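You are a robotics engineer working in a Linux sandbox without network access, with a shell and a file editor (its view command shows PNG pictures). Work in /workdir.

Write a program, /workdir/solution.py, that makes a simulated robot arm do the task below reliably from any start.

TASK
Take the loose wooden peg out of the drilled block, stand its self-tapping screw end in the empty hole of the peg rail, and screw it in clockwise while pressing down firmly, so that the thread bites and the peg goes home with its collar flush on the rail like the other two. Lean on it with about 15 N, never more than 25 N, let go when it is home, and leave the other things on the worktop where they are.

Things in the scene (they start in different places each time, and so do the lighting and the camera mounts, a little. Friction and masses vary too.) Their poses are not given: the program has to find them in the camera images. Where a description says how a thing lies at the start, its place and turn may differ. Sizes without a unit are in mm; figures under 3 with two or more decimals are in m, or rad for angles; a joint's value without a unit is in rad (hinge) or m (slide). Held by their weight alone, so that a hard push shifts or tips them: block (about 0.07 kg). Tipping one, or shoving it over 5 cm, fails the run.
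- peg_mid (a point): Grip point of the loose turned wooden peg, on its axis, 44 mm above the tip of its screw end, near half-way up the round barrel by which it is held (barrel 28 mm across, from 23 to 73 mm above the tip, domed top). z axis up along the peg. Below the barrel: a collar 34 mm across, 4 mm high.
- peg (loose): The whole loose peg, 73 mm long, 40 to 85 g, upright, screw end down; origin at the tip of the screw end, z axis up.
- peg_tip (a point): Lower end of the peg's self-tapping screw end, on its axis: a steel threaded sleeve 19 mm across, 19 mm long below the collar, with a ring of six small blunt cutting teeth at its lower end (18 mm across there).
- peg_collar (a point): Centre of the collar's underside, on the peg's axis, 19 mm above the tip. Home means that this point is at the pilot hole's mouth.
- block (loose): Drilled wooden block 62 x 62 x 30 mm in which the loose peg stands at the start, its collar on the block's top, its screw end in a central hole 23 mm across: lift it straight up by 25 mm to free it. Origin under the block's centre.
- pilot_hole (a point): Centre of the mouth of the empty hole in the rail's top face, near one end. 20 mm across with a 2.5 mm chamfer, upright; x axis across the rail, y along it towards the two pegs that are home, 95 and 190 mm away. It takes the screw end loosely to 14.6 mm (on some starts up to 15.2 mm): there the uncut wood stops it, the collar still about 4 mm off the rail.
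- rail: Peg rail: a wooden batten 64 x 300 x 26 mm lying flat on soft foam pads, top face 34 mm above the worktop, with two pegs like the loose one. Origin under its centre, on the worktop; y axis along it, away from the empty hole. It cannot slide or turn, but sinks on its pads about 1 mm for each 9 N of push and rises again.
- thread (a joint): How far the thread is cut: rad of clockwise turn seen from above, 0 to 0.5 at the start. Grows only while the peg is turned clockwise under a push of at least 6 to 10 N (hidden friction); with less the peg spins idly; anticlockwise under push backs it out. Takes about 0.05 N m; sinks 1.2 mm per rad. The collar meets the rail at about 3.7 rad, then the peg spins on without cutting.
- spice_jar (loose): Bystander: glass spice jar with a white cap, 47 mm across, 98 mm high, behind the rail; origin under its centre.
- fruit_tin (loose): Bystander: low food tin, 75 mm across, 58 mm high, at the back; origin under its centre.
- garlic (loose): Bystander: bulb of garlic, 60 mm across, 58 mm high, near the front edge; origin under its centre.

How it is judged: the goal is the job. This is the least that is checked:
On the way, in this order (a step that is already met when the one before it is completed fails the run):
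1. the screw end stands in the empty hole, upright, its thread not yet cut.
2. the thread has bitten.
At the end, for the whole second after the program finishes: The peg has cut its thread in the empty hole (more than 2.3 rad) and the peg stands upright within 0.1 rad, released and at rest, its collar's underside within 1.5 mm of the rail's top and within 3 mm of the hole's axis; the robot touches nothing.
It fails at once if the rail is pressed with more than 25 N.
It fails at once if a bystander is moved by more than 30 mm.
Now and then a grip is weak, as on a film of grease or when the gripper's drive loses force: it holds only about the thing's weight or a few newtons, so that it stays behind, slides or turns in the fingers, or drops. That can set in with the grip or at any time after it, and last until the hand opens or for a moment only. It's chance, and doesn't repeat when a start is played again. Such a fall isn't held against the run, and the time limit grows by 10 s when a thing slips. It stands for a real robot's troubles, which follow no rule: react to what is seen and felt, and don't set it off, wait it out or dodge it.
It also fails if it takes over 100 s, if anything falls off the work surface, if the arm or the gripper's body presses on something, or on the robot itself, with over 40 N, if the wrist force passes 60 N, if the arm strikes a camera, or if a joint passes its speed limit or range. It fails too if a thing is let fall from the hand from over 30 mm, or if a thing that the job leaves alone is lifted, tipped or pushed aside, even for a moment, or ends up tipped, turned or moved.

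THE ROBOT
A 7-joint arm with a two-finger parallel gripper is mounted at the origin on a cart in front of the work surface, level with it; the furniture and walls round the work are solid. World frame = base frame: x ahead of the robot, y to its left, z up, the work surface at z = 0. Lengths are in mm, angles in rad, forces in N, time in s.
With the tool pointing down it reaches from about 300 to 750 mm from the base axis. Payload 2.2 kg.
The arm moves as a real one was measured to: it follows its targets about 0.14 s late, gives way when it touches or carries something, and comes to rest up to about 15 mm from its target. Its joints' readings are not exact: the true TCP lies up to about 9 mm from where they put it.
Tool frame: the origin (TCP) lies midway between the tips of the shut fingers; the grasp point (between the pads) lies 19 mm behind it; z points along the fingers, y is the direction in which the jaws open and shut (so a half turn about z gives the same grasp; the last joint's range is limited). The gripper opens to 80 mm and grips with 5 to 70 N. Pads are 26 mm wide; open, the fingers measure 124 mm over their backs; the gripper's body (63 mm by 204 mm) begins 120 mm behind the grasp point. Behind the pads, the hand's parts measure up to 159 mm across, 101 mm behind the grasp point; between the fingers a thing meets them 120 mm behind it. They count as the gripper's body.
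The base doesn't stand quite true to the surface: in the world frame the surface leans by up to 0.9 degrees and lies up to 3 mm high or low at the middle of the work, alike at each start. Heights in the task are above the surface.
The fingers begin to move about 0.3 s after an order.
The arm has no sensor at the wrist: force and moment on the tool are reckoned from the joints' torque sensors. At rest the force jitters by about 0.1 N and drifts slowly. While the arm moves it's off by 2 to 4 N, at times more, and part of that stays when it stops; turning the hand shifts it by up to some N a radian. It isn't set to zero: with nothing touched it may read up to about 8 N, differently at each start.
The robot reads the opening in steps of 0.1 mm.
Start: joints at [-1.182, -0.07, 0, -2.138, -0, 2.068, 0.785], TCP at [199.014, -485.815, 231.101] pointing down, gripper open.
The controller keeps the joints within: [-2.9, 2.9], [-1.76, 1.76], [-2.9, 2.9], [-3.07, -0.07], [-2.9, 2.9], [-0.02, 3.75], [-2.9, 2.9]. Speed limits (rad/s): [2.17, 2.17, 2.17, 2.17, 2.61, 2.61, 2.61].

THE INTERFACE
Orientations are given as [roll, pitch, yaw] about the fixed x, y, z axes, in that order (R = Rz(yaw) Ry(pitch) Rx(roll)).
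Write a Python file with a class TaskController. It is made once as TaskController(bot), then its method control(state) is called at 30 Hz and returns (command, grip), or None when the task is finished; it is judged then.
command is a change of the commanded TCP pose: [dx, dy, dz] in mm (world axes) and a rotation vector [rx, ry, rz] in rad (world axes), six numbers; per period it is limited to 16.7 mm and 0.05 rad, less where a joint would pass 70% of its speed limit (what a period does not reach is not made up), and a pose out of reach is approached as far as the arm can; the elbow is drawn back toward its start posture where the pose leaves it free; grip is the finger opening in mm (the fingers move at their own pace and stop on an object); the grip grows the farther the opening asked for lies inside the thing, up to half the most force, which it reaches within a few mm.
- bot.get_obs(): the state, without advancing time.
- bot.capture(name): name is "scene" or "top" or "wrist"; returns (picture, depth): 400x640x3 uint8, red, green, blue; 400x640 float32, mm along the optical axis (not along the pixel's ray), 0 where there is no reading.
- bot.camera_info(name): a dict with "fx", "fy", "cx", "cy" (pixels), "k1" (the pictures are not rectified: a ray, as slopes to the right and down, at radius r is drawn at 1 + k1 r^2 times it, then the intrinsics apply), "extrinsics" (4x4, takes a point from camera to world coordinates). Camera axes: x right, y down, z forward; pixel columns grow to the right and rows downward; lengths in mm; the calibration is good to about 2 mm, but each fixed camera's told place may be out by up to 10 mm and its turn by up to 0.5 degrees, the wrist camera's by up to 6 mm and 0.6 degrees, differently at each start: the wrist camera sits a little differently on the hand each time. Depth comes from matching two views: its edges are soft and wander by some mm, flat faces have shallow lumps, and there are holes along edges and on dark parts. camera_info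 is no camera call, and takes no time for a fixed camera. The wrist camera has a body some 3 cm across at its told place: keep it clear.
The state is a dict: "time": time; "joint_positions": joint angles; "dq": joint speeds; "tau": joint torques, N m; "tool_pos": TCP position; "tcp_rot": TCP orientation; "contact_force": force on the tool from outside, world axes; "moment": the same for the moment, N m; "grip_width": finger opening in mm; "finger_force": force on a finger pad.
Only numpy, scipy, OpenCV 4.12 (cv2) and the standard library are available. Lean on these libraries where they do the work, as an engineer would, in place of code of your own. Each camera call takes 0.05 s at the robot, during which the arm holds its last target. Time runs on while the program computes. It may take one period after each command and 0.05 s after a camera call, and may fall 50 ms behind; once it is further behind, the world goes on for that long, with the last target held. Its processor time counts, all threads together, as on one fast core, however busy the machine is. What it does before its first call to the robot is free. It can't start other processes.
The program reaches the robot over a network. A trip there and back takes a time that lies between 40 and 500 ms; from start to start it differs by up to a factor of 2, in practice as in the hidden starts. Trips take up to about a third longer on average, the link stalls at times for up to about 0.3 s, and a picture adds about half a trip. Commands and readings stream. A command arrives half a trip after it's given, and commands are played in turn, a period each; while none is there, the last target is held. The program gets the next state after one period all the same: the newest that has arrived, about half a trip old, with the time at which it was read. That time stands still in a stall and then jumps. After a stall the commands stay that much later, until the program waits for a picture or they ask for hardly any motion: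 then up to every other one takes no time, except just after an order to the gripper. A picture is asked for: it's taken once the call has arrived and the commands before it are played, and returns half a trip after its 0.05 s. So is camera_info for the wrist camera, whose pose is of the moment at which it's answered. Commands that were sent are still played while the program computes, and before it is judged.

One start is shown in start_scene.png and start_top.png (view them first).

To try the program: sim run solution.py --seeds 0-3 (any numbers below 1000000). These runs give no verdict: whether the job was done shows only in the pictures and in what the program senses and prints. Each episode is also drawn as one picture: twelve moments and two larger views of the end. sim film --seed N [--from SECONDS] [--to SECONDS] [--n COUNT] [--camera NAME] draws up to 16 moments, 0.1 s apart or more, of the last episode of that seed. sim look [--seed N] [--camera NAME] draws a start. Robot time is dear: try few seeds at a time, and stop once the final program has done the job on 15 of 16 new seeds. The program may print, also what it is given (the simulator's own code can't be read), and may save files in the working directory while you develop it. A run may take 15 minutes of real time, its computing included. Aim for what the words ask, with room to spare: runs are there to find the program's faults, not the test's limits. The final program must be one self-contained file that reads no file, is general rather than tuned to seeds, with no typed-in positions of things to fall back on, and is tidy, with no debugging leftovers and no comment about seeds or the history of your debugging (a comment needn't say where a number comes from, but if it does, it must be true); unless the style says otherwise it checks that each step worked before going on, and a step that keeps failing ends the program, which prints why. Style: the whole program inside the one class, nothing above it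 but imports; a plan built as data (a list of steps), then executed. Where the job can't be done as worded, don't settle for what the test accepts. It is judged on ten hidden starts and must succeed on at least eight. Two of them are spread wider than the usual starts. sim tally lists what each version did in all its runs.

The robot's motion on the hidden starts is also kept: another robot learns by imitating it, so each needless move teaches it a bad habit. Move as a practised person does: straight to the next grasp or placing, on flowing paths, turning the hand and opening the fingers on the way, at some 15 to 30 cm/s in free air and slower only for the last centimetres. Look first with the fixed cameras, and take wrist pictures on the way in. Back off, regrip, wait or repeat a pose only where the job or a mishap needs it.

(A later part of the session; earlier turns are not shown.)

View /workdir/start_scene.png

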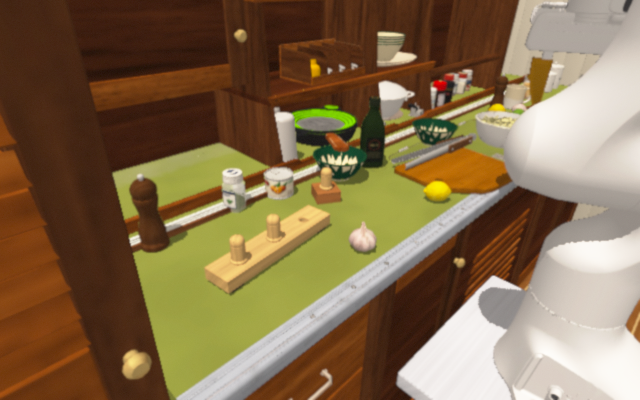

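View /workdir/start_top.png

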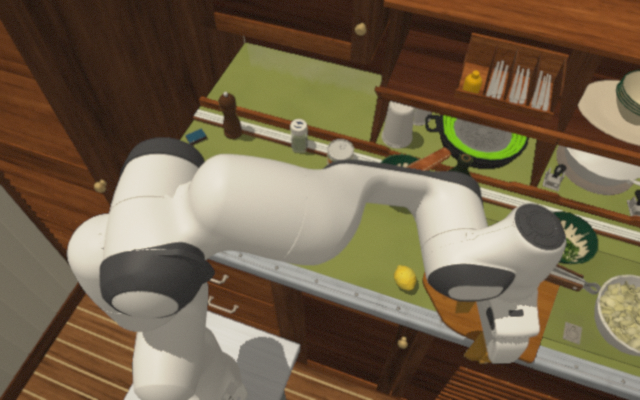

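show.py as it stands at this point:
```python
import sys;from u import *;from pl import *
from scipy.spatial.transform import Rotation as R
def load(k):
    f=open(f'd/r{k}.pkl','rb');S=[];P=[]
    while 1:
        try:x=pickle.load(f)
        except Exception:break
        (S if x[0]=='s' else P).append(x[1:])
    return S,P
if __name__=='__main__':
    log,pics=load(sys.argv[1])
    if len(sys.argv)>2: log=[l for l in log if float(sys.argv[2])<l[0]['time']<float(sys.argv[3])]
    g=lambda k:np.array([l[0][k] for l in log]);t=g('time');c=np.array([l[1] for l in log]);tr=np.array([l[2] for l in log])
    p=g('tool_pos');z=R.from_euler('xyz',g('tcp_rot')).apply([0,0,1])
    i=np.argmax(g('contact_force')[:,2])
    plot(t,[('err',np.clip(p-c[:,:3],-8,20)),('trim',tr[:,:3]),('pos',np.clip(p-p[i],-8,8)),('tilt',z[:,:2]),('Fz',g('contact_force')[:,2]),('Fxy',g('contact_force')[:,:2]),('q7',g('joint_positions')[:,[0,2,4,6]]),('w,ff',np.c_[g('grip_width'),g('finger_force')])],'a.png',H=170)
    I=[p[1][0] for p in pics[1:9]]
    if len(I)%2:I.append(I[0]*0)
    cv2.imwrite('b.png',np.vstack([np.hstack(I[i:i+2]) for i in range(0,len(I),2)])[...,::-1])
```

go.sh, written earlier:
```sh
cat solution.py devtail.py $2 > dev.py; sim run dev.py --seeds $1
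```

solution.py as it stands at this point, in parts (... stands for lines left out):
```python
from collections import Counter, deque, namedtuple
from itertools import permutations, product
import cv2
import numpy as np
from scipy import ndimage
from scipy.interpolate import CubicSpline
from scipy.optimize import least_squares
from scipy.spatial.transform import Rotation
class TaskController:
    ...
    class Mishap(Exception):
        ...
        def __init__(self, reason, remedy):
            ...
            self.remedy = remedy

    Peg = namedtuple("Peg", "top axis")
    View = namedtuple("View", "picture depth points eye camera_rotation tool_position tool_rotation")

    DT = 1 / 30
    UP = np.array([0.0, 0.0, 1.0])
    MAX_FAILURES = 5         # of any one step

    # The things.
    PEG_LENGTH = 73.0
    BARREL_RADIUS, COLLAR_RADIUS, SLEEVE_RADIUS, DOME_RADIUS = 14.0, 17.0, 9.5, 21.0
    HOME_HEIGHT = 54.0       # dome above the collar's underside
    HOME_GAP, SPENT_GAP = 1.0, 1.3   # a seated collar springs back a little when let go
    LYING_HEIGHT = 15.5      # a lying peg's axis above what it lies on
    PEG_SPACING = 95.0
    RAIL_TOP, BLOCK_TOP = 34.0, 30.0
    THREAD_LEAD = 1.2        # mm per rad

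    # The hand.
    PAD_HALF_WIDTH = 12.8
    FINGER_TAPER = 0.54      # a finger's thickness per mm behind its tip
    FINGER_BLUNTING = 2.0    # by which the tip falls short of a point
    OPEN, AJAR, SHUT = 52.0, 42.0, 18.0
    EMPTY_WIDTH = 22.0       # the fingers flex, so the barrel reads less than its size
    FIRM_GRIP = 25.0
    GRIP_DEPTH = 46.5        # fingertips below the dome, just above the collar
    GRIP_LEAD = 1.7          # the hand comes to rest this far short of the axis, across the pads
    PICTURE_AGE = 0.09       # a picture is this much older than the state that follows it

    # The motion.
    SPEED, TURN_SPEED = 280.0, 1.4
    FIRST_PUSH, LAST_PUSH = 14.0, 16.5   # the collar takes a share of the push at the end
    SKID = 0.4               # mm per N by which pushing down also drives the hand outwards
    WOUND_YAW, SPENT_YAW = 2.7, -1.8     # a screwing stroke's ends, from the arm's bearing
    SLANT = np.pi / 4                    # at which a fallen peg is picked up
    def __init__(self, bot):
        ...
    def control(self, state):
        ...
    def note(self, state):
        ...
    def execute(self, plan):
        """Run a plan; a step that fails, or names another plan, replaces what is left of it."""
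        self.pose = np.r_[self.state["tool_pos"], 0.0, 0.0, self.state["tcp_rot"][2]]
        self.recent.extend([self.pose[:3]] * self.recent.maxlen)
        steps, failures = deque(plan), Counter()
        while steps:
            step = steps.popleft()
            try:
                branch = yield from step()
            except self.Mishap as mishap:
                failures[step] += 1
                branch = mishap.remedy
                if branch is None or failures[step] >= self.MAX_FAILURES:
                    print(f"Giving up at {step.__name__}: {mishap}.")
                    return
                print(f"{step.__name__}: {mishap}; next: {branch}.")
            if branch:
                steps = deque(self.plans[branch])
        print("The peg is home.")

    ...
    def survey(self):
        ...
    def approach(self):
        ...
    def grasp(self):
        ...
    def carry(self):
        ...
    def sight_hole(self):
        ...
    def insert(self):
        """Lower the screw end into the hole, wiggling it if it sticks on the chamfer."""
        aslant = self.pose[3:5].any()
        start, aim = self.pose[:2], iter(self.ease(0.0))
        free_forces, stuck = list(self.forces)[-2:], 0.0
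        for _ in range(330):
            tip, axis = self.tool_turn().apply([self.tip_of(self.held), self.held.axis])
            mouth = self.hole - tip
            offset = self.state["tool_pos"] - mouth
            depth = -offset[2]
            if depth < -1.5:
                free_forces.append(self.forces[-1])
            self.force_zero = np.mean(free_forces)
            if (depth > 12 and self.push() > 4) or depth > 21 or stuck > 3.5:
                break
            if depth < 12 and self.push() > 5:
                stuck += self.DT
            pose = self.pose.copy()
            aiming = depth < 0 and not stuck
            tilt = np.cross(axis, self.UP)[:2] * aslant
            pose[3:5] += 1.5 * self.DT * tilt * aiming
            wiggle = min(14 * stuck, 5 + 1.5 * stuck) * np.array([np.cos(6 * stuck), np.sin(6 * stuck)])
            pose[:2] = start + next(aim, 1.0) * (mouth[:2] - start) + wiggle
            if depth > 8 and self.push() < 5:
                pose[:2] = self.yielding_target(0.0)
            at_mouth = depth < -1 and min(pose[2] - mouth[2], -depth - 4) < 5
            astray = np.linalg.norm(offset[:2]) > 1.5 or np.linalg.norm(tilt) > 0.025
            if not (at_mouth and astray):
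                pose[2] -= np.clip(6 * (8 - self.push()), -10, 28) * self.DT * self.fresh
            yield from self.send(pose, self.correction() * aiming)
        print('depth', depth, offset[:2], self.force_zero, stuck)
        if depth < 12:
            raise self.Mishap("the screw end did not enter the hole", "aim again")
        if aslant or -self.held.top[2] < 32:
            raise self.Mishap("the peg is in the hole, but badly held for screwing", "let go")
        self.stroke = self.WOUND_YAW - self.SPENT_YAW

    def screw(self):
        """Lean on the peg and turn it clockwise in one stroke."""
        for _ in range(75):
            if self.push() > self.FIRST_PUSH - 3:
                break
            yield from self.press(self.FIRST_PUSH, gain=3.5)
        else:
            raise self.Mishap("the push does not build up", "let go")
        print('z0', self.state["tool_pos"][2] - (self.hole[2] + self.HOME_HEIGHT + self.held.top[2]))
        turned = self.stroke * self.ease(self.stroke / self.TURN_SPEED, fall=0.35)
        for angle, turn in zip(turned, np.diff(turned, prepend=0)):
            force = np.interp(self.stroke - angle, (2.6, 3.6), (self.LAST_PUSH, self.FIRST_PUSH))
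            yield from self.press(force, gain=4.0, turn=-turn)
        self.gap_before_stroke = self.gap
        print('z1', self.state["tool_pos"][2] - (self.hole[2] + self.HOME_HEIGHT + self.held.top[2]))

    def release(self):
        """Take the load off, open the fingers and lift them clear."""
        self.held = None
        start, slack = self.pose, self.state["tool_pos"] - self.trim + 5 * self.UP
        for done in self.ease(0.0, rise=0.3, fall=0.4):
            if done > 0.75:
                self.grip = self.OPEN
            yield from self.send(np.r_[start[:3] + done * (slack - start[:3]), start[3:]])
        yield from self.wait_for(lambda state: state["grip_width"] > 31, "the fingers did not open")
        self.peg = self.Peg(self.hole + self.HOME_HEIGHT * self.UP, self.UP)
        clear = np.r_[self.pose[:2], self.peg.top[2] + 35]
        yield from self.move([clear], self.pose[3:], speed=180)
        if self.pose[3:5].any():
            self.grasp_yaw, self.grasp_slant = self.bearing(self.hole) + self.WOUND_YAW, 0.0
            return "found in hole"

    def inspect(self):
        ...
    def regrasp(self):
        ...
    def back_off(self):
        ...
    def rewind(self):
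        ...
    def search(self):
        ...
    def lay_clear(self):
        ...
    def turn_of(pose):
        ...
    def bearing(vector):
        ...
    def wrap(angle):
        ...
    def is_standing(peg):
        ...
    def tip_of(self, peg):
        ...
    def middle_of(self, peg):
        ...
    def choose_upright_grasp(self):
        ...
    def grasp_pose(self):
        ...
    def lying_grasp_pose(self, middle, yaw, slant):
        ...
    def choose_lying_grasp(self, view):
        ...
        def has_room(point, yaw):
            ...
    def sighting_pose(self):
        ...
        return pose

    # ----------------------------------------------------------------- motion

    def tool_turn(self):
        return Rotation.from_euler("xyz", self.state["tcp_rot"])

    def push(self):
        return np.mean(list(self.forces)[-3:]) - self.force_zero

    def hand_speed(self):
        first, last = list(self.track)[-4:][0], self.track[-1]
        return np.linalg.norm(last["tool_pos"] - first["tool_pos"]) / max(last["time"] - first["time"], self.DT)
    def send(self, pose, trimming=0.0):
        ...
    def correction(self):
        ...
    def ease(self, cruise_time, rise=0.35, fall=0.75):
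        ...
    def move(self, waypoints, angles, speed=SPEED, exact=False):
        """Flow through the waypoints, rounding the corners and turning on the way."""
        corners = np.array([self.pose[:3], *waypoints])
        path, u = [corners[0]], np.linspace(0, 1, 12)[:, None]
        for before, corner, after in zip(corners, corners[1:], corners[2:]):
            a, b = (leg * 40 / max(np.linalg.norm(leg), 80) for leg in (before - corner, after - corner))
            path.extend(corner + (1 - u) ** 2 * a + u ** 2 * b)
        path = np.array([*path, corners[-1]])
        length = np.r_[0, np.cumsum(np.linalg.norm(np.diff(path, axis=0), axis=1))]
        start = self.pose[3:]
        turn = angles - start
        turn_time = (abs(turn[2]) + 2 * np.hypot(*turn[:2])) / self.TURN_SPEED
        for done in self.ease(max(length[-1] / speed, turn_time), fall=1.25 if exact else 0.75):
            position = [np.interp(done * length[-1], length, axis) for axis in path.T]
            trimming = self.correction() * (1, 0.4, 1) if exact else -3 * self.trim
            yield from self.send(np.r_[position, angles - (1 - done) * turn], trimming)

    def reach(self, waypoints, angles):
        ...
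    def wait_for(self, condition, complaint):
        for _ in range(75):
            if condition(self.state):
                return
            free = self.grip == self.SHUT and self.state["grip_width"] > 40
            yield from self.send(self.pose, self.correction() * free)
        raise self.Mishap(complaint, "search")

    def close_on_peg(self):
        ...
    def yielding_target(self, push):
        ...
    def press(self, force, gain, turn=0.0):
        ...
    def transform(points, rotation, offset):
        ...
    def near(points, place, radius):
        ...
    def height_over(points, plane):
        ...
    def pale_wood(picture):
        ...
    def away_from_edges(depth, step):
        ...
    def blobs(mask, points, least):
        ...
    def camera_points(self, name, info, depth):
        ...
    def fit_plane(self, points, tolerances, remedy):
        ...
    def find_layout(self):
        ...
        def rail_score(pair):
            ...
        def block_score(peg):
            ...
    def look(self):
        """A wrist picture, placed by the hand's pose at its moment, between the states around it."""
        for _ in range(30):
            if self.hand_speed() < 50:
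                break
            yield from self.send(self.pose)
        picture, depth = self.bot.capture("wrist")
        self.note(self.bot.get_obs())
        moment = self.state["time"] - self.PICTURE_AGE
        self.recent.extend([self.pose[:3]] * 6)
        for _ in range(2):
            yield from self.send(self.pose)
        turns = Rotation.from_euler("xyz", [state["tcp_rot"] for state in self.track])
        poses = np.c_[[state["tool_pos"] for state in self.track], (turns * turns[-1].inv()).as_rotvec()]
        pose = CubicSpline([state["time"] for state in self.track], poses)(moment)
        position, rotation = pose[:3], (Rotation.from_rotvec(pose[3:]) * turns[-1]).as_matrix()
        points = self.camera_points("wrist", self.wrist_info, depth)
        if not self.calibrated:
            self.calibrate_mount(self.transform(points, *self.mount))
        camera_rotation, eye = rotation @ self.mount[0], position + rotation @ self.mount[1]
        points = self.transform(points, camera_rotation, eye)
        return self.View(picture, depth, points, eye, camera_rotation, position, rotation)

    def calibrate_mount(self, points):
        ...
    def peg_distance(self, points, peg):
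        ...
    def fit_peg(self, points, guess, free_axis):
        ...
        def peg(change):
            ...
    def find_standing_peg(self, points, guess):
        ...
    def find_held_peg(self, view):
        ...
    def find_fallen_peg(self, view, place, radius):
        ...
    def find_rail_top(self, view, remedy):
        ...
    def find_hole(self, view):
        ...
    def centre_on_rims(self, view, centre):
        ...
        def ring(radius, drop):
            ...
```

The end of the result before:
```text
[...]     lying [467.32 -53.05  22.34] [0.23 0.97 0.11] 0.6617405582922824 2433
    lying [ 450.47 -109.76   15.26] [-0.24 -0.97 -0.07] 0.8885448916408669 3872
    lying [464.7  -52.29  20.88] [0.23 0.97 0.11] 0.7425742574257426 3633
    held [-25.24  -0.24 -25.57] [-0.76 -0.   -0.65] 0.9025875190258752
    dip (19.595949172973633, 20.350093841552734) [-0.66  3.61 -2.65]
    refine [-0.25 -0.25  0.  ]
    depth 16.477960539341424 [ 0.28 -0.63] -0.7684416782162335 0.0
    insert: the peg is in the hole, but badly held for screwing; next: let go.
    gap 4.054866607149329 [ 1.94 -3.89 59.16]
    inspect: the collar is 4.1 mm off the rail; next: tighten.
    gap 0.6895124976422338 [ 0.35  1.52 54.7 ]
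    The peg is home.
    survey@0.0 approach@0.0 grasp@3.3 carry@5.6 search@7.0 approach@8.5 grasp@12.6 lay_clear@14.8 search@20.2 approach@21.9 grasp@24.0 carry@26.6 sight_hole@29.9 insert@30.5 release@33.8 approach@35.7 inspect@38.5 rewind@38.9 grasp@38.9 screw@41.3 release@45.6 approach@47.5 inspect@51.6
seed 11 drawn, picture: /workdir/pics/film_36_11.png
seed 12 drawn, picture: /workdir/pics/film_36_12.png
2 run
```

```bash
cd /workdir; python3 show.py 4459522 5 43
```

View /workdir/a.png

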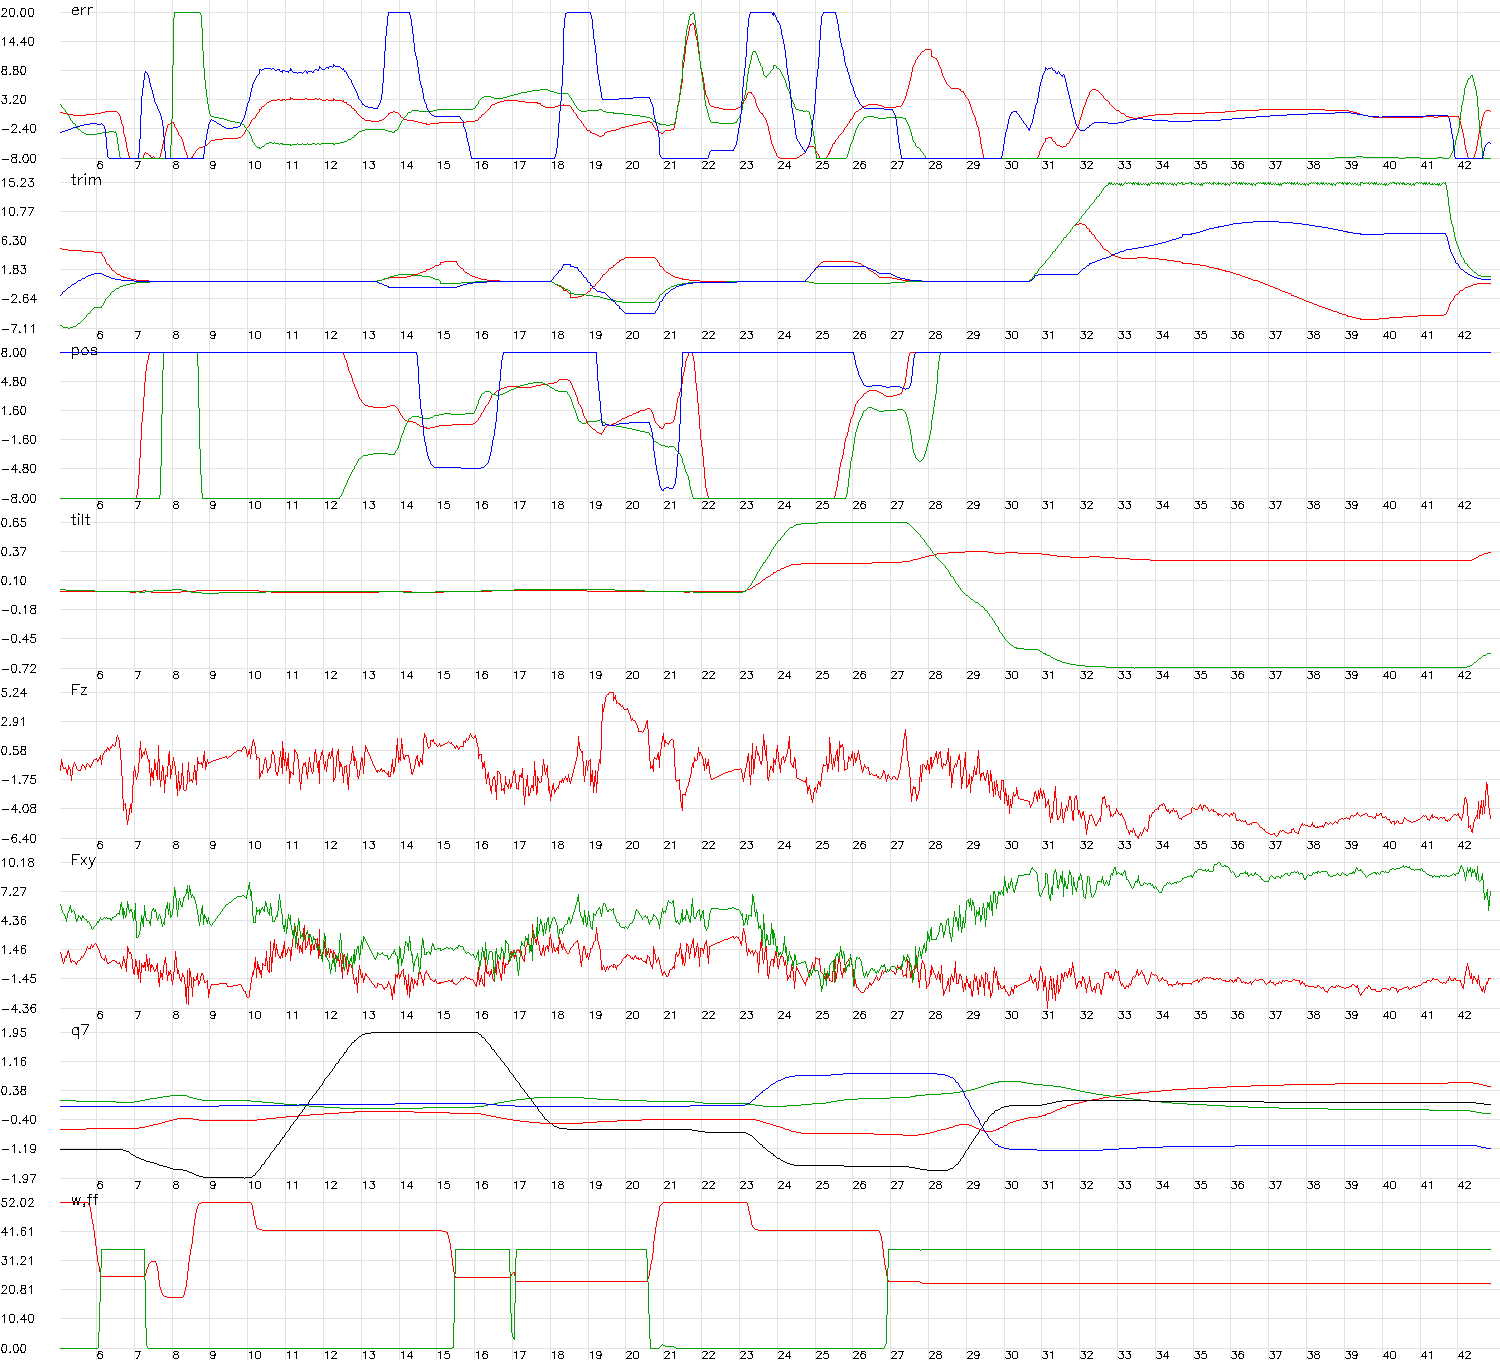

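```bash
cd /workdir; python3 - <<'E'
exec(open('ed.py').read())
rep("abs(turn[2]) + 2 * np.hypot","abs(turn[2]) + 3.5 * np.hypot")
rep("EMPTY_WIDTH = 22.0","EMPTY_WIDTH = 20.5")
rep("aslant = self.pose[3:5].any()","aslant = self.is_leaning()")
rep("if self.pose[3:5].any():","if self.is_leaning():")
rep('''    def push(self):''','''    def is_leaning(self):
        return np.hypot(*self.pose[3:5]) > 0.05

    def push(self):''')
rep('''    def ease(''','''    def forget_lost_motion(self):
        """Motion that the joints' limits cut off is not made up: carry on from where the hand is."""
        turn = self.tool_turn()
        if (np.linalg.norm(self.state["tool_pos"] - self.pose[:3]) > 18
                or (turn * self.turn_of(self.pose).inv()).magnitude() > 0.12):
            lean, _ = Rotation.align_vectors([turn.apply(self.UP)], [-self.UP])
            yaw = self.pose[5] + self.wrap(self.bearing((lean.inv() * turn).apply([1, 0, 0])) - self.pose[5])
            self.pose = np.r_[self.state["tool_pos"], lean.as_rotvec()[:2], yaw]

    def ease(''')
rep('''        self.recent.extend([self.pose[:3]] * 6)
''','''        if self.hand_speed() < 25:
            self.forget_lost_motion()
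        self.recent.extend([self.pose[:3]] * 8)
''')
save()
E
python3 -c "
import scipy;print(scipy.__version__)
from scipy.spatial.transform import Rotation as R
print(R.align_vectors([[.5,0,-.866]],[[0,0,-1]])[0].as_rotvec())"
cat > x4.py <<'E'
_B2=TaskController
class TaskController(_B2):
    k_=0
    def control(s,st):
        if s.marks and (s.marks[-1][0]=='carry' or s.k_): s.k_+=1
        if not hasattr(s,'d0') and s.hole is not None: s.d0=DROP[int(s.hole[0]*7)%len(DROP)]; print('drop at',s.d0)
        w=s.k_ and s.d0<=s.k_<s.d0+(24 if s.d0==1 else 9)
        r=super().control(dict(st,finger_force=35.) if s.k_<45 else st)
        if r is None: return r
        return (r[0],31.) if w else r
E
(echo "DROP=[1]"; cat x4.py) > x4a.py; (echo "DROP=[28,34,44]"; cat x4.py) > x4b.py
sh go.sh 11 x3a.py | grep -vE "cal|z0|z1|lying"; sh go.sh 13 x4a.py | grep -vE "cal|z0|z1|lying"; sh go.sh 14,15 x4b.py | grep -vE "cal|z0|z1"
```

```text
1.16.1
[ 0.         -0.52361148  0.        ]
seed 11: ran (69.48 s, 0.42 s of it while the program computed)
  peaks (forces smoothed over 0.04 s; joint_speed as a share of its limit): {'wrist_N': 21.04, 'joint_speed': 0.7}
  printed:
    log 15741706
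    drop at 16
    carry: the peg has slipped out of the fingers; next: search.
    held [-24.55  -0.86 -25.01] [-0.76 -0.03 -0.64] 0.9005763688760807
    dip (20.06715202331543, 20.528654098510742) [ 4.7   7.   -1.45]
    refine [ 0.25 -0.25  0.  ]
    depth 16.87339687588849 [0.64 0.75] -4.554033984276448 0.0
    insert: the peg is in the hole, but badly held for screwing; next: let go.
    gap 3.4443389804127165 [-0.67 -1.9  57.41]
    inspect: the collar is 3.4 mm off the rail; next: tighten.
    screw: the grip is weak; next: let go.
    gap 3.525663673195318 [ 0.32 -0.21 57.78]
    inspect: the collar is 3.5 mm off the rail; next: tighten.
    gap 1.8823713526983141 [-0.68 -0.2  55.93]
    inspect: the collar is 1.9 mm off the rail; next: tighten.
    gap 0.8775359648090344 [-0.69 -0.11 54.91]
    The peg is home.
    survey@0.0 approach@0.0 grasp@3.2 carry@6.2 search@7.7 approach@9.5 grasp@13.5 lay_clear@15.6 search@20.8 approach@22.7 grasp@25.7 carry@27.9 sight_hole@32.8 insert@33.1 release@36.6 approach@38.5 inspect@42.2 rewind@42.5 grasp@42.5 screw@44.9 release@45.5 inspect@47.4 rewind@47.9 grasp@47.9 screw@50.7 release@54.6 inspect@56.7 rewind@57.5 grasp@59.7 screw@62.5 release@65.5 inspect@67.5
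seed 11 drawn, picture: /workdir/pics/film_37_11.png
1 run
seed 13: ran (27.29 s, 0.07 s of it while the program computed)
  peaks (forces smoothed over 0.04 s; joint_speed as a share of its limit): {'wrist_N': 16.91, 'joint_speed': 0.52}
  printed:
    log 22266678
    drop at 1
    carry: the peg has slipped out of the fingers; next: search.
    held [ -1.24   0.09 -47.19] [-0. -0. -1.] 0.8817365269461078
    dip (20.543529510498047, 21.38620376586914) [-3.66  3.27 -2.25]
    refine [0.5 0.  0. ]
    depth 16.505931155045204 [ 0.57 -0.31] 0.27938383916621623 0.0
    gap 0.9167649688716679 [ 0.16 -1.58 55.36]
    The peg is home.
    survey@0.0 approach@0.0 grasp@3.2 carry@5.5 search@7.0 approach@8.5 grasp@10.4 carry@13.4 sight_hole@15.0 insert@15.7 screw@18.9 release@22.9 inspect@25.1
seed 13 drawn, picture: /workdir/pics/film_38_13.png
1 run
seed 14: ran (53.73 s)
  peaks (forces smoothed over 0.04 s; joint_speed as a share of its limit): {'wrist_N': 20.1, 'joint_speed': 0.52}
  printed:
    log 25388695
    drop at 44
    held [ -0.86   0.11 -42.73] [-0. -0. -1.] 0.9298531810766721
    dip (21.194576263427734, 21.92282485961914) [ 2.71  2.17 -2.46]
    refine [ 0.5 -0.5  0. ]
    depth -23.69698603543742 [14.61 -5.79] 11.941523626843052 1.2333333333333338
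    insert: the screw end did not enter the hole; next: aim again.
    held [ -0.04  -0.35 -16.08] [-0. -0. -1.] 0.8956661316211878
    sight_hole: the peg has shifted in the fingers; next: aim again.
    held [ -0.01  -0.51 -16.05] [-0. -0. -1.] 0.8820678513731826
    dip (21.436185836791992, 23.113922119140625) [-0.82  0.21 -2.43]
    refine [ 0.75 -0.5   0.  ]
    depth 16.34986870581875 [0.84 0.57] -0.32215444086785716 0.0
    insert: the peg is in the hole, but badly held for screwing; next: let go.
    gap 3.8672464946967864 [-0.17  0.13 57.87]
    inspect: the collar is 3.9 mm off the rail; next: tighten.
    gap 1.0379985584583693 [ 0.81  0.06 55.17]
    inspect: the collar is 1.0 mm off the rail; next: tighten.
    screw: the grip is weak; next: let go.
    gap 1.0256933424885375 [-0.45 -0.14 54.97]
    inspect: the collar is 1.0 mm off the rail; next: tighten.
    gap 1.0922109505269546 [ 0.7  -0.13 55.15]
    The peg is home.
    survey@0.0 approach@0.0 grasp@3.0 carry@5.4 sight_hole@7.1 insert@7.5 back_off@18.5 sight_hole@19.4 back_off@19.7 sight_hole@20.6 insert@21.1 release@25.2 inspect@27.1 rewind@27.5 grasp@27.5 screw@30.6 release@34.8 inspect@36.8 rewind@37.4 grasp@39.4 screw@42.1 release@42.8 inspect@44.6 rewind@45.0 grasp@45.0 screw@47.7 release@50.1 inspect@52.0
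seed 15: ran (25.6 s)
  peaks (forces smoothed over 0.04 s; joint_speed as a share of its limit): {'wrist_N': 19.77, 'joint_speed': 0.52}
  printed:
    log 25390116
    drop at 34
    held [  0.74  -0.29 -14.83] [-0. -0. -1.] 0.9320388349514563
    sight_hole: the peg has shifted in the fingers; next: aim again.
    held [  0.66  -0.27 -14.84] [-0. -0. -1.] 0.9083601286173634
    dip (20.82209014892578, 22.071632385253906) [ 3.47  1.58 -3.77]
    refine [0.5 0.  0. ]
    depth 16.218152830646616 [-1.64  3.57] 0.15284279462752848 0.5333333333333333
    insert: the peg is in the hole, but badly held for screwing; next: let go.
    gap 3.4414663189670947 [-0.84 -0.14 57.82]
    inspect: the collar is 3.4 mm off the rail; next: tighten.
    gap 0.6201644098733183 [ 0.01  1.72 54.43]
    The peg is home.
    survey@0.0 approach@0.0 grasp@3.0 carry@5.5 sight_hole@7.2 back_off@8.0 sight_hole@8.9 insert@9.5 release@12.8 inspect@14.6 rewind@15.1 grasp@15.1 screw@17.9 release@21.7 inspect@23.6
seed 14 drawn, picture: /workdir/pics/film_40_14.png
seed 15 drawn, picture: /workdir/pics/film_40_15.png
2 run
```

```bash
cd /workdir; python3 show.py 15741706 26 68
```

View /workdir/a.png

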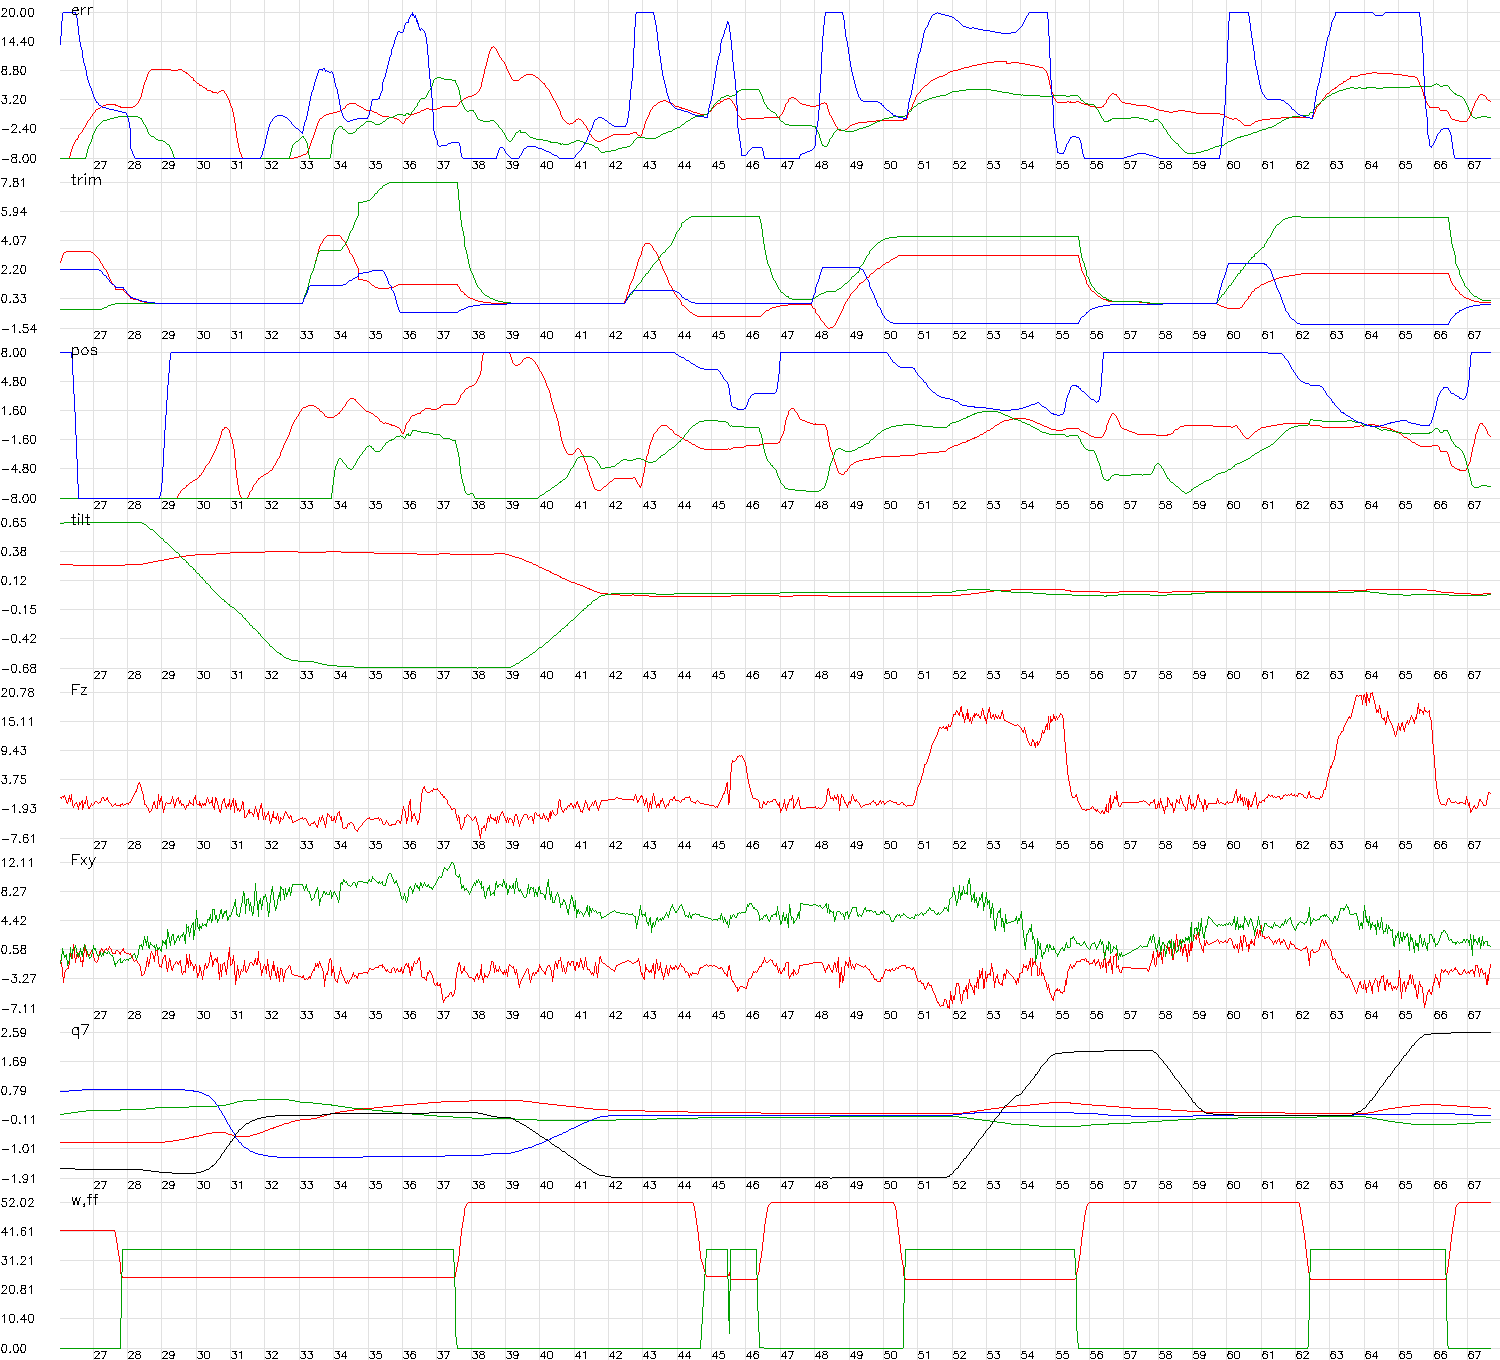

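```bash
cd /workdir; python3 - <<'E'
exec(open('ed.py').read())
sub('forget_lost_motion','''
    def forget_lost_motion(self):
        """Motion that the joints' limits cut off is not made up: carry on from where the hand is."""
        turn = self.tool_turn()
        lean, _ = Rotation.align_vectors([turn.apply(self.UP)], [-self.UP])
        yaw = self.pose[5] + self.wrap(self.bearing((lean.inv() * turn).apply([1, 0, 0])) - self.pose[5])
        actual = np.r_[self.state["tool_pos"], lean.as_rotvec()[:2], yaw]
        self.pose = np.where(abs(actual - self.pose) > (15, 15, 15, 0.025, 0.025, 0.15), actual, self.pose)
''')
rep('''        free_forces, stuck = list(self.forces)[-2:], 0.0
''','''        free_forces, stuck = list(self.forces), 0.0
        self.force_zero = np.mean(free_forces)
''')
rep('''            if depth < -1.5:
                free_forces.append(self.forces[-1])
            self.force_zero = np.mean(free_forces)
''','''            if depth < -1.5 and abs(self.push()) < 2.5:
                free_forces.append(self.forces[-1])
                self.force_zero = np.mean(free_forces)
            if depth < -3 and self.push() > 6:
                raise self.Mishap("the screw end met the rail too early", "aim again")
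''')
rep("gain=4.0, turn=-turn","gain=min(1.5 + 2.5 * angle, 4.0), turn=-turn")
rep("HOME_GAP, SPENT_GAP = 1.0, 1.3 ","HOME_GAP, SPENT_GAP = 1.1, 1.3 ")
rep("MAX_FAILURES = 5 ","MAX_FAILURES = 6 ")
s=re.sub(r"\n +(if share > .55: )?print\('.*","",s)
rep('print("The peg is home.")','print(f"The peg is home; its collar is measured {self.gap:.2f} mm off the rail.")')
rep('''        for _ in range(75):
            if condition(self.state):
                return
            free = self.grip == self.SHUT and self.state["grip_width"] > 40
            yield from self.send(self.pose, self.correction() * free)
''','''        """Hold still until the fingers meet a condition; keep centring them while they begin to close."""
        for _ in range(75):
            if condition(self.state):
                return
            centring = self.grip == self.SHUT and self.state["grip_width"] > 40
            yield from self.send(self.pose, self.correction() * centring)
''')
rep('''turning on the way."""
        corners''','''turning on the way.

        An exact move is trimmed, gently in y, where the arm swings; a free move sheds its trim.
        """
        corners''')
save()
E
sed -n 1,330p solution.py; awk 'length>120' solution.py; grep -n print solution.py
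```

```text
from collections import Counter, deque, namedtuple
from itertools import permutations, product

import cv2
import numpy as np
from scipy import ndimage
from scipy.interpolate import CubicSpline
from scipy.optimize import least_squares
from scipy.spatial.transform import Rotation


class TaskController:
    """Takes the loose peg from its block and screws it into the peg rail.

    Units are mm, rad, N and s. A hand pose is (x, y, z, lean about x, lean
    about y, yaw), with the yaw unwrapped and no lean meaning straight down.
    A peg is its dome's top and its axis, pointing from the tip to the dome.
    Steps are generators that yield one command per control period.
    """

    class Mishap(Exception):
        """A step went wrong: why, and the plan that puts it right."""

        def __init__(self, reason, remedy):
            super().__init__(reason)
            self.remedy = remedy

    Peg = namedtuple("Peg", "top axis")
    View = namedtuple("View", "picture depth points eye camera_rotation tool_position tool_rotation")

    DT = 1 / 30
    UP = np.array([0.0, 0.0, 1.0])
    MAX_FAILURES = 6         # of any one step

    # The things.
    PEG_LENGTH = 73.0
    BARREL_RADIUS, COLLAR_RADIUS, SLEEVE_RADIUS, DOME_RADIUS = 14.0, 17.0, 9.5, 21.0
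    HOME_HEIGHT = 54.0       # dome above the collar's underside
    HOME_GAP, SPENT_GAP = 1.1, 1.3   # a seated collar springs back a little when let go
    LYING_HEIGHT = 15.5      # a lying peg's axis above what it lies on
    PEG_SPACING = 95.0
    RAIL_TOP, BLOCK_TOP = 34.0, 30.0
    THREAD_LEAD = 1.2        # mm per rad

    # The hand.
    PAD_HALF_WIDTH = 12.8
    FINGER_TAPER = 0.54      # a finger's thickness per mm behind its tip
    FINGER_BLUNTING = 2.0    # by which the tip falls short of a point
    OPEN, AJAR, SHUT = 52.0, 42.0, 18.0
    EMPTY_WIDTH = 20.5       # the fingers flex, so the barrel reads less than its size
    FIRM_GRIP = 25.0
    GRIP_DEPTH = 46.5        # fingertips below the dome, just above the collar
    GRIP_LEAD = 1.7          # the hand comes to rest this far short of the axis, across the pads
    PICTURE_AGE = 0.09       # a picture is this much older than the state that follows it

    # The motion.
    SPEED, TURN_SPEED = 280.0, 1.4
    FIRST_PUSH, LAST_PUSH = 14.0, 16.5   # the collar takes a share of the push at the end
    SKID = 0.4               # mm per N by which pushing down also drives the hand outwards
    WOUND_YAW, SPENT_YAW = 2.7, -1.8     # a screwing stroke's ends, from the arm's bearing
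    SLANT = np.pi / 4                    # at which a fallen peg is picked up

    def __init__(self, bot):
        self.bot = bot
        fetch = [self.approach, self.grasp]
        place = [self.carry, self.sight_hole, self.insert]
        drive = [self.screw, self.release, self.inspect]
        self.plans = {
            "job": [self.survey, *fetch, *place, *drive],
            "grip again": [self.regrasp, *place, *drive],
            "aim again": [self.back_off, self.sight_hole, self.insert, *drive],
            "let go": [self.release, self.inspect],
            "tighten": [self.rewind, self.grasp, *drive],
            "search": [self.search],
            "found in hole": [self.approach, self.inspect],
            "found free": [*fetch, *place, *drive],
            "found awkward": [*fetch, self.lay_clear, self.search],
        }
        self.program = self.execute(self.plans["job"])

        self.state = None
        self.fresh = False               # the link may deliver the same state again
        self.track = deque(maxlen=6)     # latest states, without repeats
        self.forces = deque(maxlen=10)   # latest vertical force readings
        self.force_zero = 0.0

        self.pose = None                 # where the hand is meant to be
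        self.recent = deque(maxlen=12)   # its latest positions
        self.trim = np.zeros(3)          # added to it to cancel the arm's resting error
        self.grip = self.OPEN

        self.rays = {}
        self.wrist_info = self.mount = None
        self.calibrated = False

        self.table = self.tall_things = None
        self.hole = self.rail_direction = None
        self.peg = None                  # in the world
        self.held = None                 # in the tool frame, while it is in the hand
        self.grasp_yaw, self.grasp_slant = 0.0, 0.0
        self.clear_spot = None           # where, and at what yaw, to lay an awkward peg
        self.stroke = self.WOUND_YAW - self.SPENT_YAW
        self.gap = self.gap_before_stroke = np.inf

    def control(self, state):
        self.note(state)
        command = next(self.program, None)
        return None if command is None else (command, self.grip)

    def note(self, state):
        self.state = state
        self.fresh = not self.track or state["time"] > self.track[-1]["time"]
        if self.fresh:
            self.track.append(state)
            self.forces.append(state["contact_force"][2])

    def execute(self, plan):
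        """Run a plan; a step that fails, or names another plan, replaces what is left of it."""
        self.pose = np.r_[self.state["tool_pos"], 0.0, 0.0, self.state["tcp_rot"][2]]
        self.recent.extend([self.pose[:3]] * self.recent.maxlen)
        steps, failures = deque(plan), Counter()
        while steps:
            step = steps.popleft()
            try:
                branch = yield from step()
            except self.Mishap as mishap:
                failures[step] += 1
                branch = mishap.remedy
                if branch is None or failures[step] >= self.MAX_FAILURES:
                    print(f"Giving up at {step.__name__}: {mishap}.")
                    return
                print(f"{step.__name__}: {mishap}; next: {branch}.")
            if branch:
                steps = deque(self.plans[branch])
        print(f"The peg is home; its collar is measured {self.gap:.2f} mm off the rail.")

    # ------------------------------------------------------------------ steps

    def survey(self):
        """Find the peg and the hole roughly with the scene camera."""
        self.wrist_info = self.bot.camera_info("wrist")
        told = self.wrist_info["extrinsics"]
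        rotation = self.tool_turn().as_matrix()
        self.mount = rotation.T @ told[:3, :3], rotation.T @ (told[:3, 3] - self.state["tool_pos"])
        self.find_layout()
        self.choose_upright_grasp()
        yield from ()

    def approach(self):
        """Fly to just short of the peg and find it exactly with the wrist camera."""
        pose = self.grasp_pose()
        yield from self.move([pose[:3] - 82 * self.turn_of(pose).apply(self.UP)], pose[3:])
        first_look = not self.calibrated
        view = yield from self.look()
        if self.is_standing(self.peg):
            peg = self.find_standing_peg(view.points, self.peg.top)
        else:
            peg = self.find_fallen_peg(view, self.peg.top, 90)
        if peg is None or peg.axis @ self.peg.axis < 0.9:
            raise self.Mishap("the peg is not where it was seen", "search")
        if first_look:
            scene_error = peg.top - self.peg.top
            self.hole, self.tall_things = self.hole + scene_error, self.tall_things + scene_error
        self.peg = peg

    def grasp(self):
        """Slide the fingers down the barrel and close them."""
        pose = self.grasp_pose()
        entry = pose[:3] - 52 * self.turn_of(pose).apply(self.UP)
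        if not (yield from self.reach([entry, pose[:3]], pose[3:])):
            raise self.Mishap("the fingers ran into something", "search")
        self.force_zero = np.mean(self.forces)
        yield from self.close_on_peg()

    def carry(self):
        """Lift the peg straight out and take it to just short of the hole."""
        pose = self.sighting_pose()
        start = self.pose[:3]
        for command in self.move([start + 85 * self.UP, pose[:3]], pose[3:], speed=230):
            if self.pose[2] < start[2] + 25 and self.state["finger_force"] < self.FIRM_GRIP:
                raise self.Mishap("the grip is weak", "grip again")
            yield command

    def sight_hole(self):
        """See peg and hole in one picture, so that the arm's and the camera's errors cancel."""
        view = yield from self.look()
        expected, self.held = self.held, self.find_held_peg(view)
        if self.held.axis @ expected.axis < np.cos(0.07) or np.linalg.norm(self.held.top - expected.top) > 15:
            raise self.Mishap("the peg has shifted in the fingers", "aim again")
        self.hole = self.centre_on_rims(view, self.find_hole(view))

    def insert(self):
        """Lower the screw end into the hole, wiggling it if it sticks on the chamfer."""
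        aslant = self.is_leaning()
        start, aim = self.pose[:2], iter(self.ease(0.0))
        free_forces, stuck = list(self.forces), 0.0
        self.force_zero = np.mean(free_forces)
        for _ in range(330):
            tip, axis = self.tool_turn().apply([self.tip_of(self.held), self.held.axis])
            mouth = self.hole - tip
            offset = self.state["tool_pos"] - mouth
            depth = -offset[2]
            if depth < -1.5 and abs(self.push()) < 2.5:
                free_forces.append(self.forces[-1])
                self.force_zero = np.mean(free_forces)
            if depth < -3 and self.push() > 6:
                raise self.Mishap("the screw end met the rail too early", "aim again")
            if (depth > 12 and self.push() > 4) or depth > 21 or stuck > 3.5:
                break
            if depth < 12 and self.push() > 5:
                stuck += self.DT
            pose = self.pose.copy()
            aiming = depth < 0 and not stuck
            tilt = np.cross(axis, self.UP)[:2] * aslant
            pose[3:5] += 1.5 * self.DT * tilt * aiming
            wiggle = min(14 * stuck, 5 + 1.5 * stuck) * np.array([np.cos(6 * stuck), np.sin(6 * stuck)])
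            pose[:2] = start + next(aim, 1.0) * (mouth[:2] - start) + wiggle
            if depth > 8 and self.push() < 5:
                pose[:2] = self.yielding_target(0.0)
            at_mouth = depth < -1 and min(pose[2] - mouth[2], -depth - 4) < 5
            astray = np.linalg.norm(offset[:2]) > 1.5 or np.linalg.norm(tilt) > 0.025
            if not (at_mouth and astray):
                pose[2] -= np.clip(6 * (8 - self.push()), -10, 28) * self.DT * self.fresh
            yield from self.send(pose, self.correction() * aiming)
        if depth < 12:
            raise self.Mishap("the screw end did not enter the hole", "aim again")
        if aslant or -self.held.top[2] < 32:
            raise self.Mishap("the peg is in the hole, but badly held for screwing", "let go")
        self.stroke = self.WOUND_YAW - self.SPENT_YAW

    def screw(self):
        """Lean on the peg and turn it clockwise in one stroke."""
        for _ in range(75):
            if self.push() > self.FIRST_PUSH - 3:
                break
            yield from self.press(self.FIRST_PUSH, gain=3.5)
        else:
            raise self.Mishap("the push does not build up", "let go")
        turned = self.stroke * self.ease(self.stroke / self.TURN_SPEED, fall=0.35)
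        for angle, turn in zip(turned, np.diff(turned, prepend=0)):
            force = np.interp(self.stroke - angle, (2.6, 3.6), (self.LAST_PUSH, self.FIRST_PUSH))
            yield from self.press(force, gain=min(1.5 + 2.5 * angle, 4.0), turn=-turn)
        self.gap_before_stroke = self.gap

    def release(self):
        """Take the load off, open the fingers and lift them clear."""
        self.held = None
        start, slack = self.pose, self.state["tool_pos"] - self.trim + 5 * self.UP
        for done in self.ease(0.0, rise=0.3, fall=0.4):
            if done > 0.75:
                self.grip = self.OPEN
            yield from self.send(np.r_[start[:3] + done * (slack - start[:3]), start[3:]])
        yield from self.wait_for(lambda state: state["grip_width"] > 31, "the fingers did not open")
        self.peg = self.Peg(self.hole + self.HOME_HEIGHT * self.UP, self.UP)
        clear = np.r_[self.pose[:2], self.peg.top[2] + 35]
        yield from self.move([clear], self.pose[3:], speed=180)
        if self.is_leaning():
            self.grasp_yaw, self.grasp_slant = self.bearing(self.hole) + self.WOUND_YAW, 0.0
            return "found in hole"

    def inspect(self):
        """Measure how far the collar stands off the rail."""
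        view = yield from self.look()
        peg = self.find_standing_peg(view.points, self.peg.top)
        if peg is None:
            raise self.Mishap("the peg does not stand in the hole", "search")
        gap = self.height_over(peg.top, self.find_rail_top(view, "search")) - self.HOME_HEIGHT
        if gap > 10:
            raise self.Mishap("the peg does not stand in the hole", "search")
        self.peg, self.hole = peg, peg.top - (self.HOME_HEIGHT + gap) * self.UP
        thread_spent = gap > self.gap_before_stroke - 0.15
        self.gap, self.gap_before_stroke = gap, np.inf
        if gap > (self.SPENT_GAP if thread_spent else self.HOME_GAP):
            self.stroke = min(gap / self.THREAD_LEAD + 1.0, self.WOUND_YAW - self.SPENT_YAW)
            raise self.Mishap(f"the collar is {gap:.1f} mm off the rail", "tighten")

    # --------------------------------------------------------- recovery steps

    def regrasp(self):
        """Set the peg back down and take a fresh grip."""
        self.held = None
        pose = self.grasp_pose()
        yield from self.move([pose[:3]], pose[3:], speed=100)
        self.grip = self.AJAR
        yield from self.wait_for(lambda state: state["grip_width"] > 33, "the fingers did not open")
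        yield from self.close_on_peg()

    def back_off(self):
        """Return to where the hole can be seen past the peg."""
        pose = self.sighting_pose()
        yield from self.move([np.r_[self.state["tool_pos"][:2], max(pose[2], self.pose[2])], pose[:3]],
                             pose[3:], speed=120)

    def rewind(self):
        """Turn the open hand back as far as the next stroke needs."""
        needed = self.bearing(self.hole) + self.SPENT_YAW + self.stroke
        self.grasp_yaw, self.grasp_slant = max(self.pose[5], needed), 0.0
        if self.grasp_yaw > self.pose[5] + 0.3:
            yield from self.approach()

    def search(self):
        """Look for a lost peg from above, and choose the plan that suits how it is found."""
        self.held, self.grip = None, self.OPEN
        here = self.state["tool_pos"]
        height = self.table @ [*here[:2], 1] + 170
        ahead = np.array([np.cos(self.pose[5]), np.sin(self.pose[5])])
        rise = [np.r_[self.pose[:2], max(self.pose[2], height - 50)]]
        for offset in ((0, 0), (-110, -90), (-110, 90), (90, 90), (90, -90)):
            place = here[:2] + offset - 30 * ahead
            place *= np.clip(np.linalg.norm(place), 380, 600) / np.linalg.norm(place)
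            yield from self.move([*rise, np.r_[place, height]], (0, 0, self.pose[5]))
            rise = []
            view = yield from self.look()
            self.peg = self.find_fallen_peg(view, place, 300)
            if self.peg is not None:
                break
        else:
            raise self.Mishap("the peg is nowhere to be seen", None)
        if not self.is_standing(self.peg):
            return self.choose_lying_grasp(view)
        if self.near(self.peg.top, self.hole, 12) and self.peg.top[2] < self.hole[2] + self.HOME_HEIGHT + 10:
            self.grasp_yaw, self.grasp_slant = self.pose[5], 0.0
            return "found in hole"
        self.choose_upright_grasp()
        return "found free"

    def lay_clear(self):
        """Lay a fallen peg where, and so that, it can be picked up at a slant."""
        spot, yaw = self.clear_spot
        angles = np.array([0, 0, yaw])
        for dip in self.blobs(ndimage.binary_closing((height < -2.5) & self.near(outline, self.hole, 45)), outline, 150):
130:                    print(f"Giving up at {step.__name__}: {mishap}.")
132:                print(f"{step.__name__}: {mishap}; next: {branch}.")
135:        print(f"The peg is home; its collar is measured {self.gap:.2f} mm off the rail.")
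```

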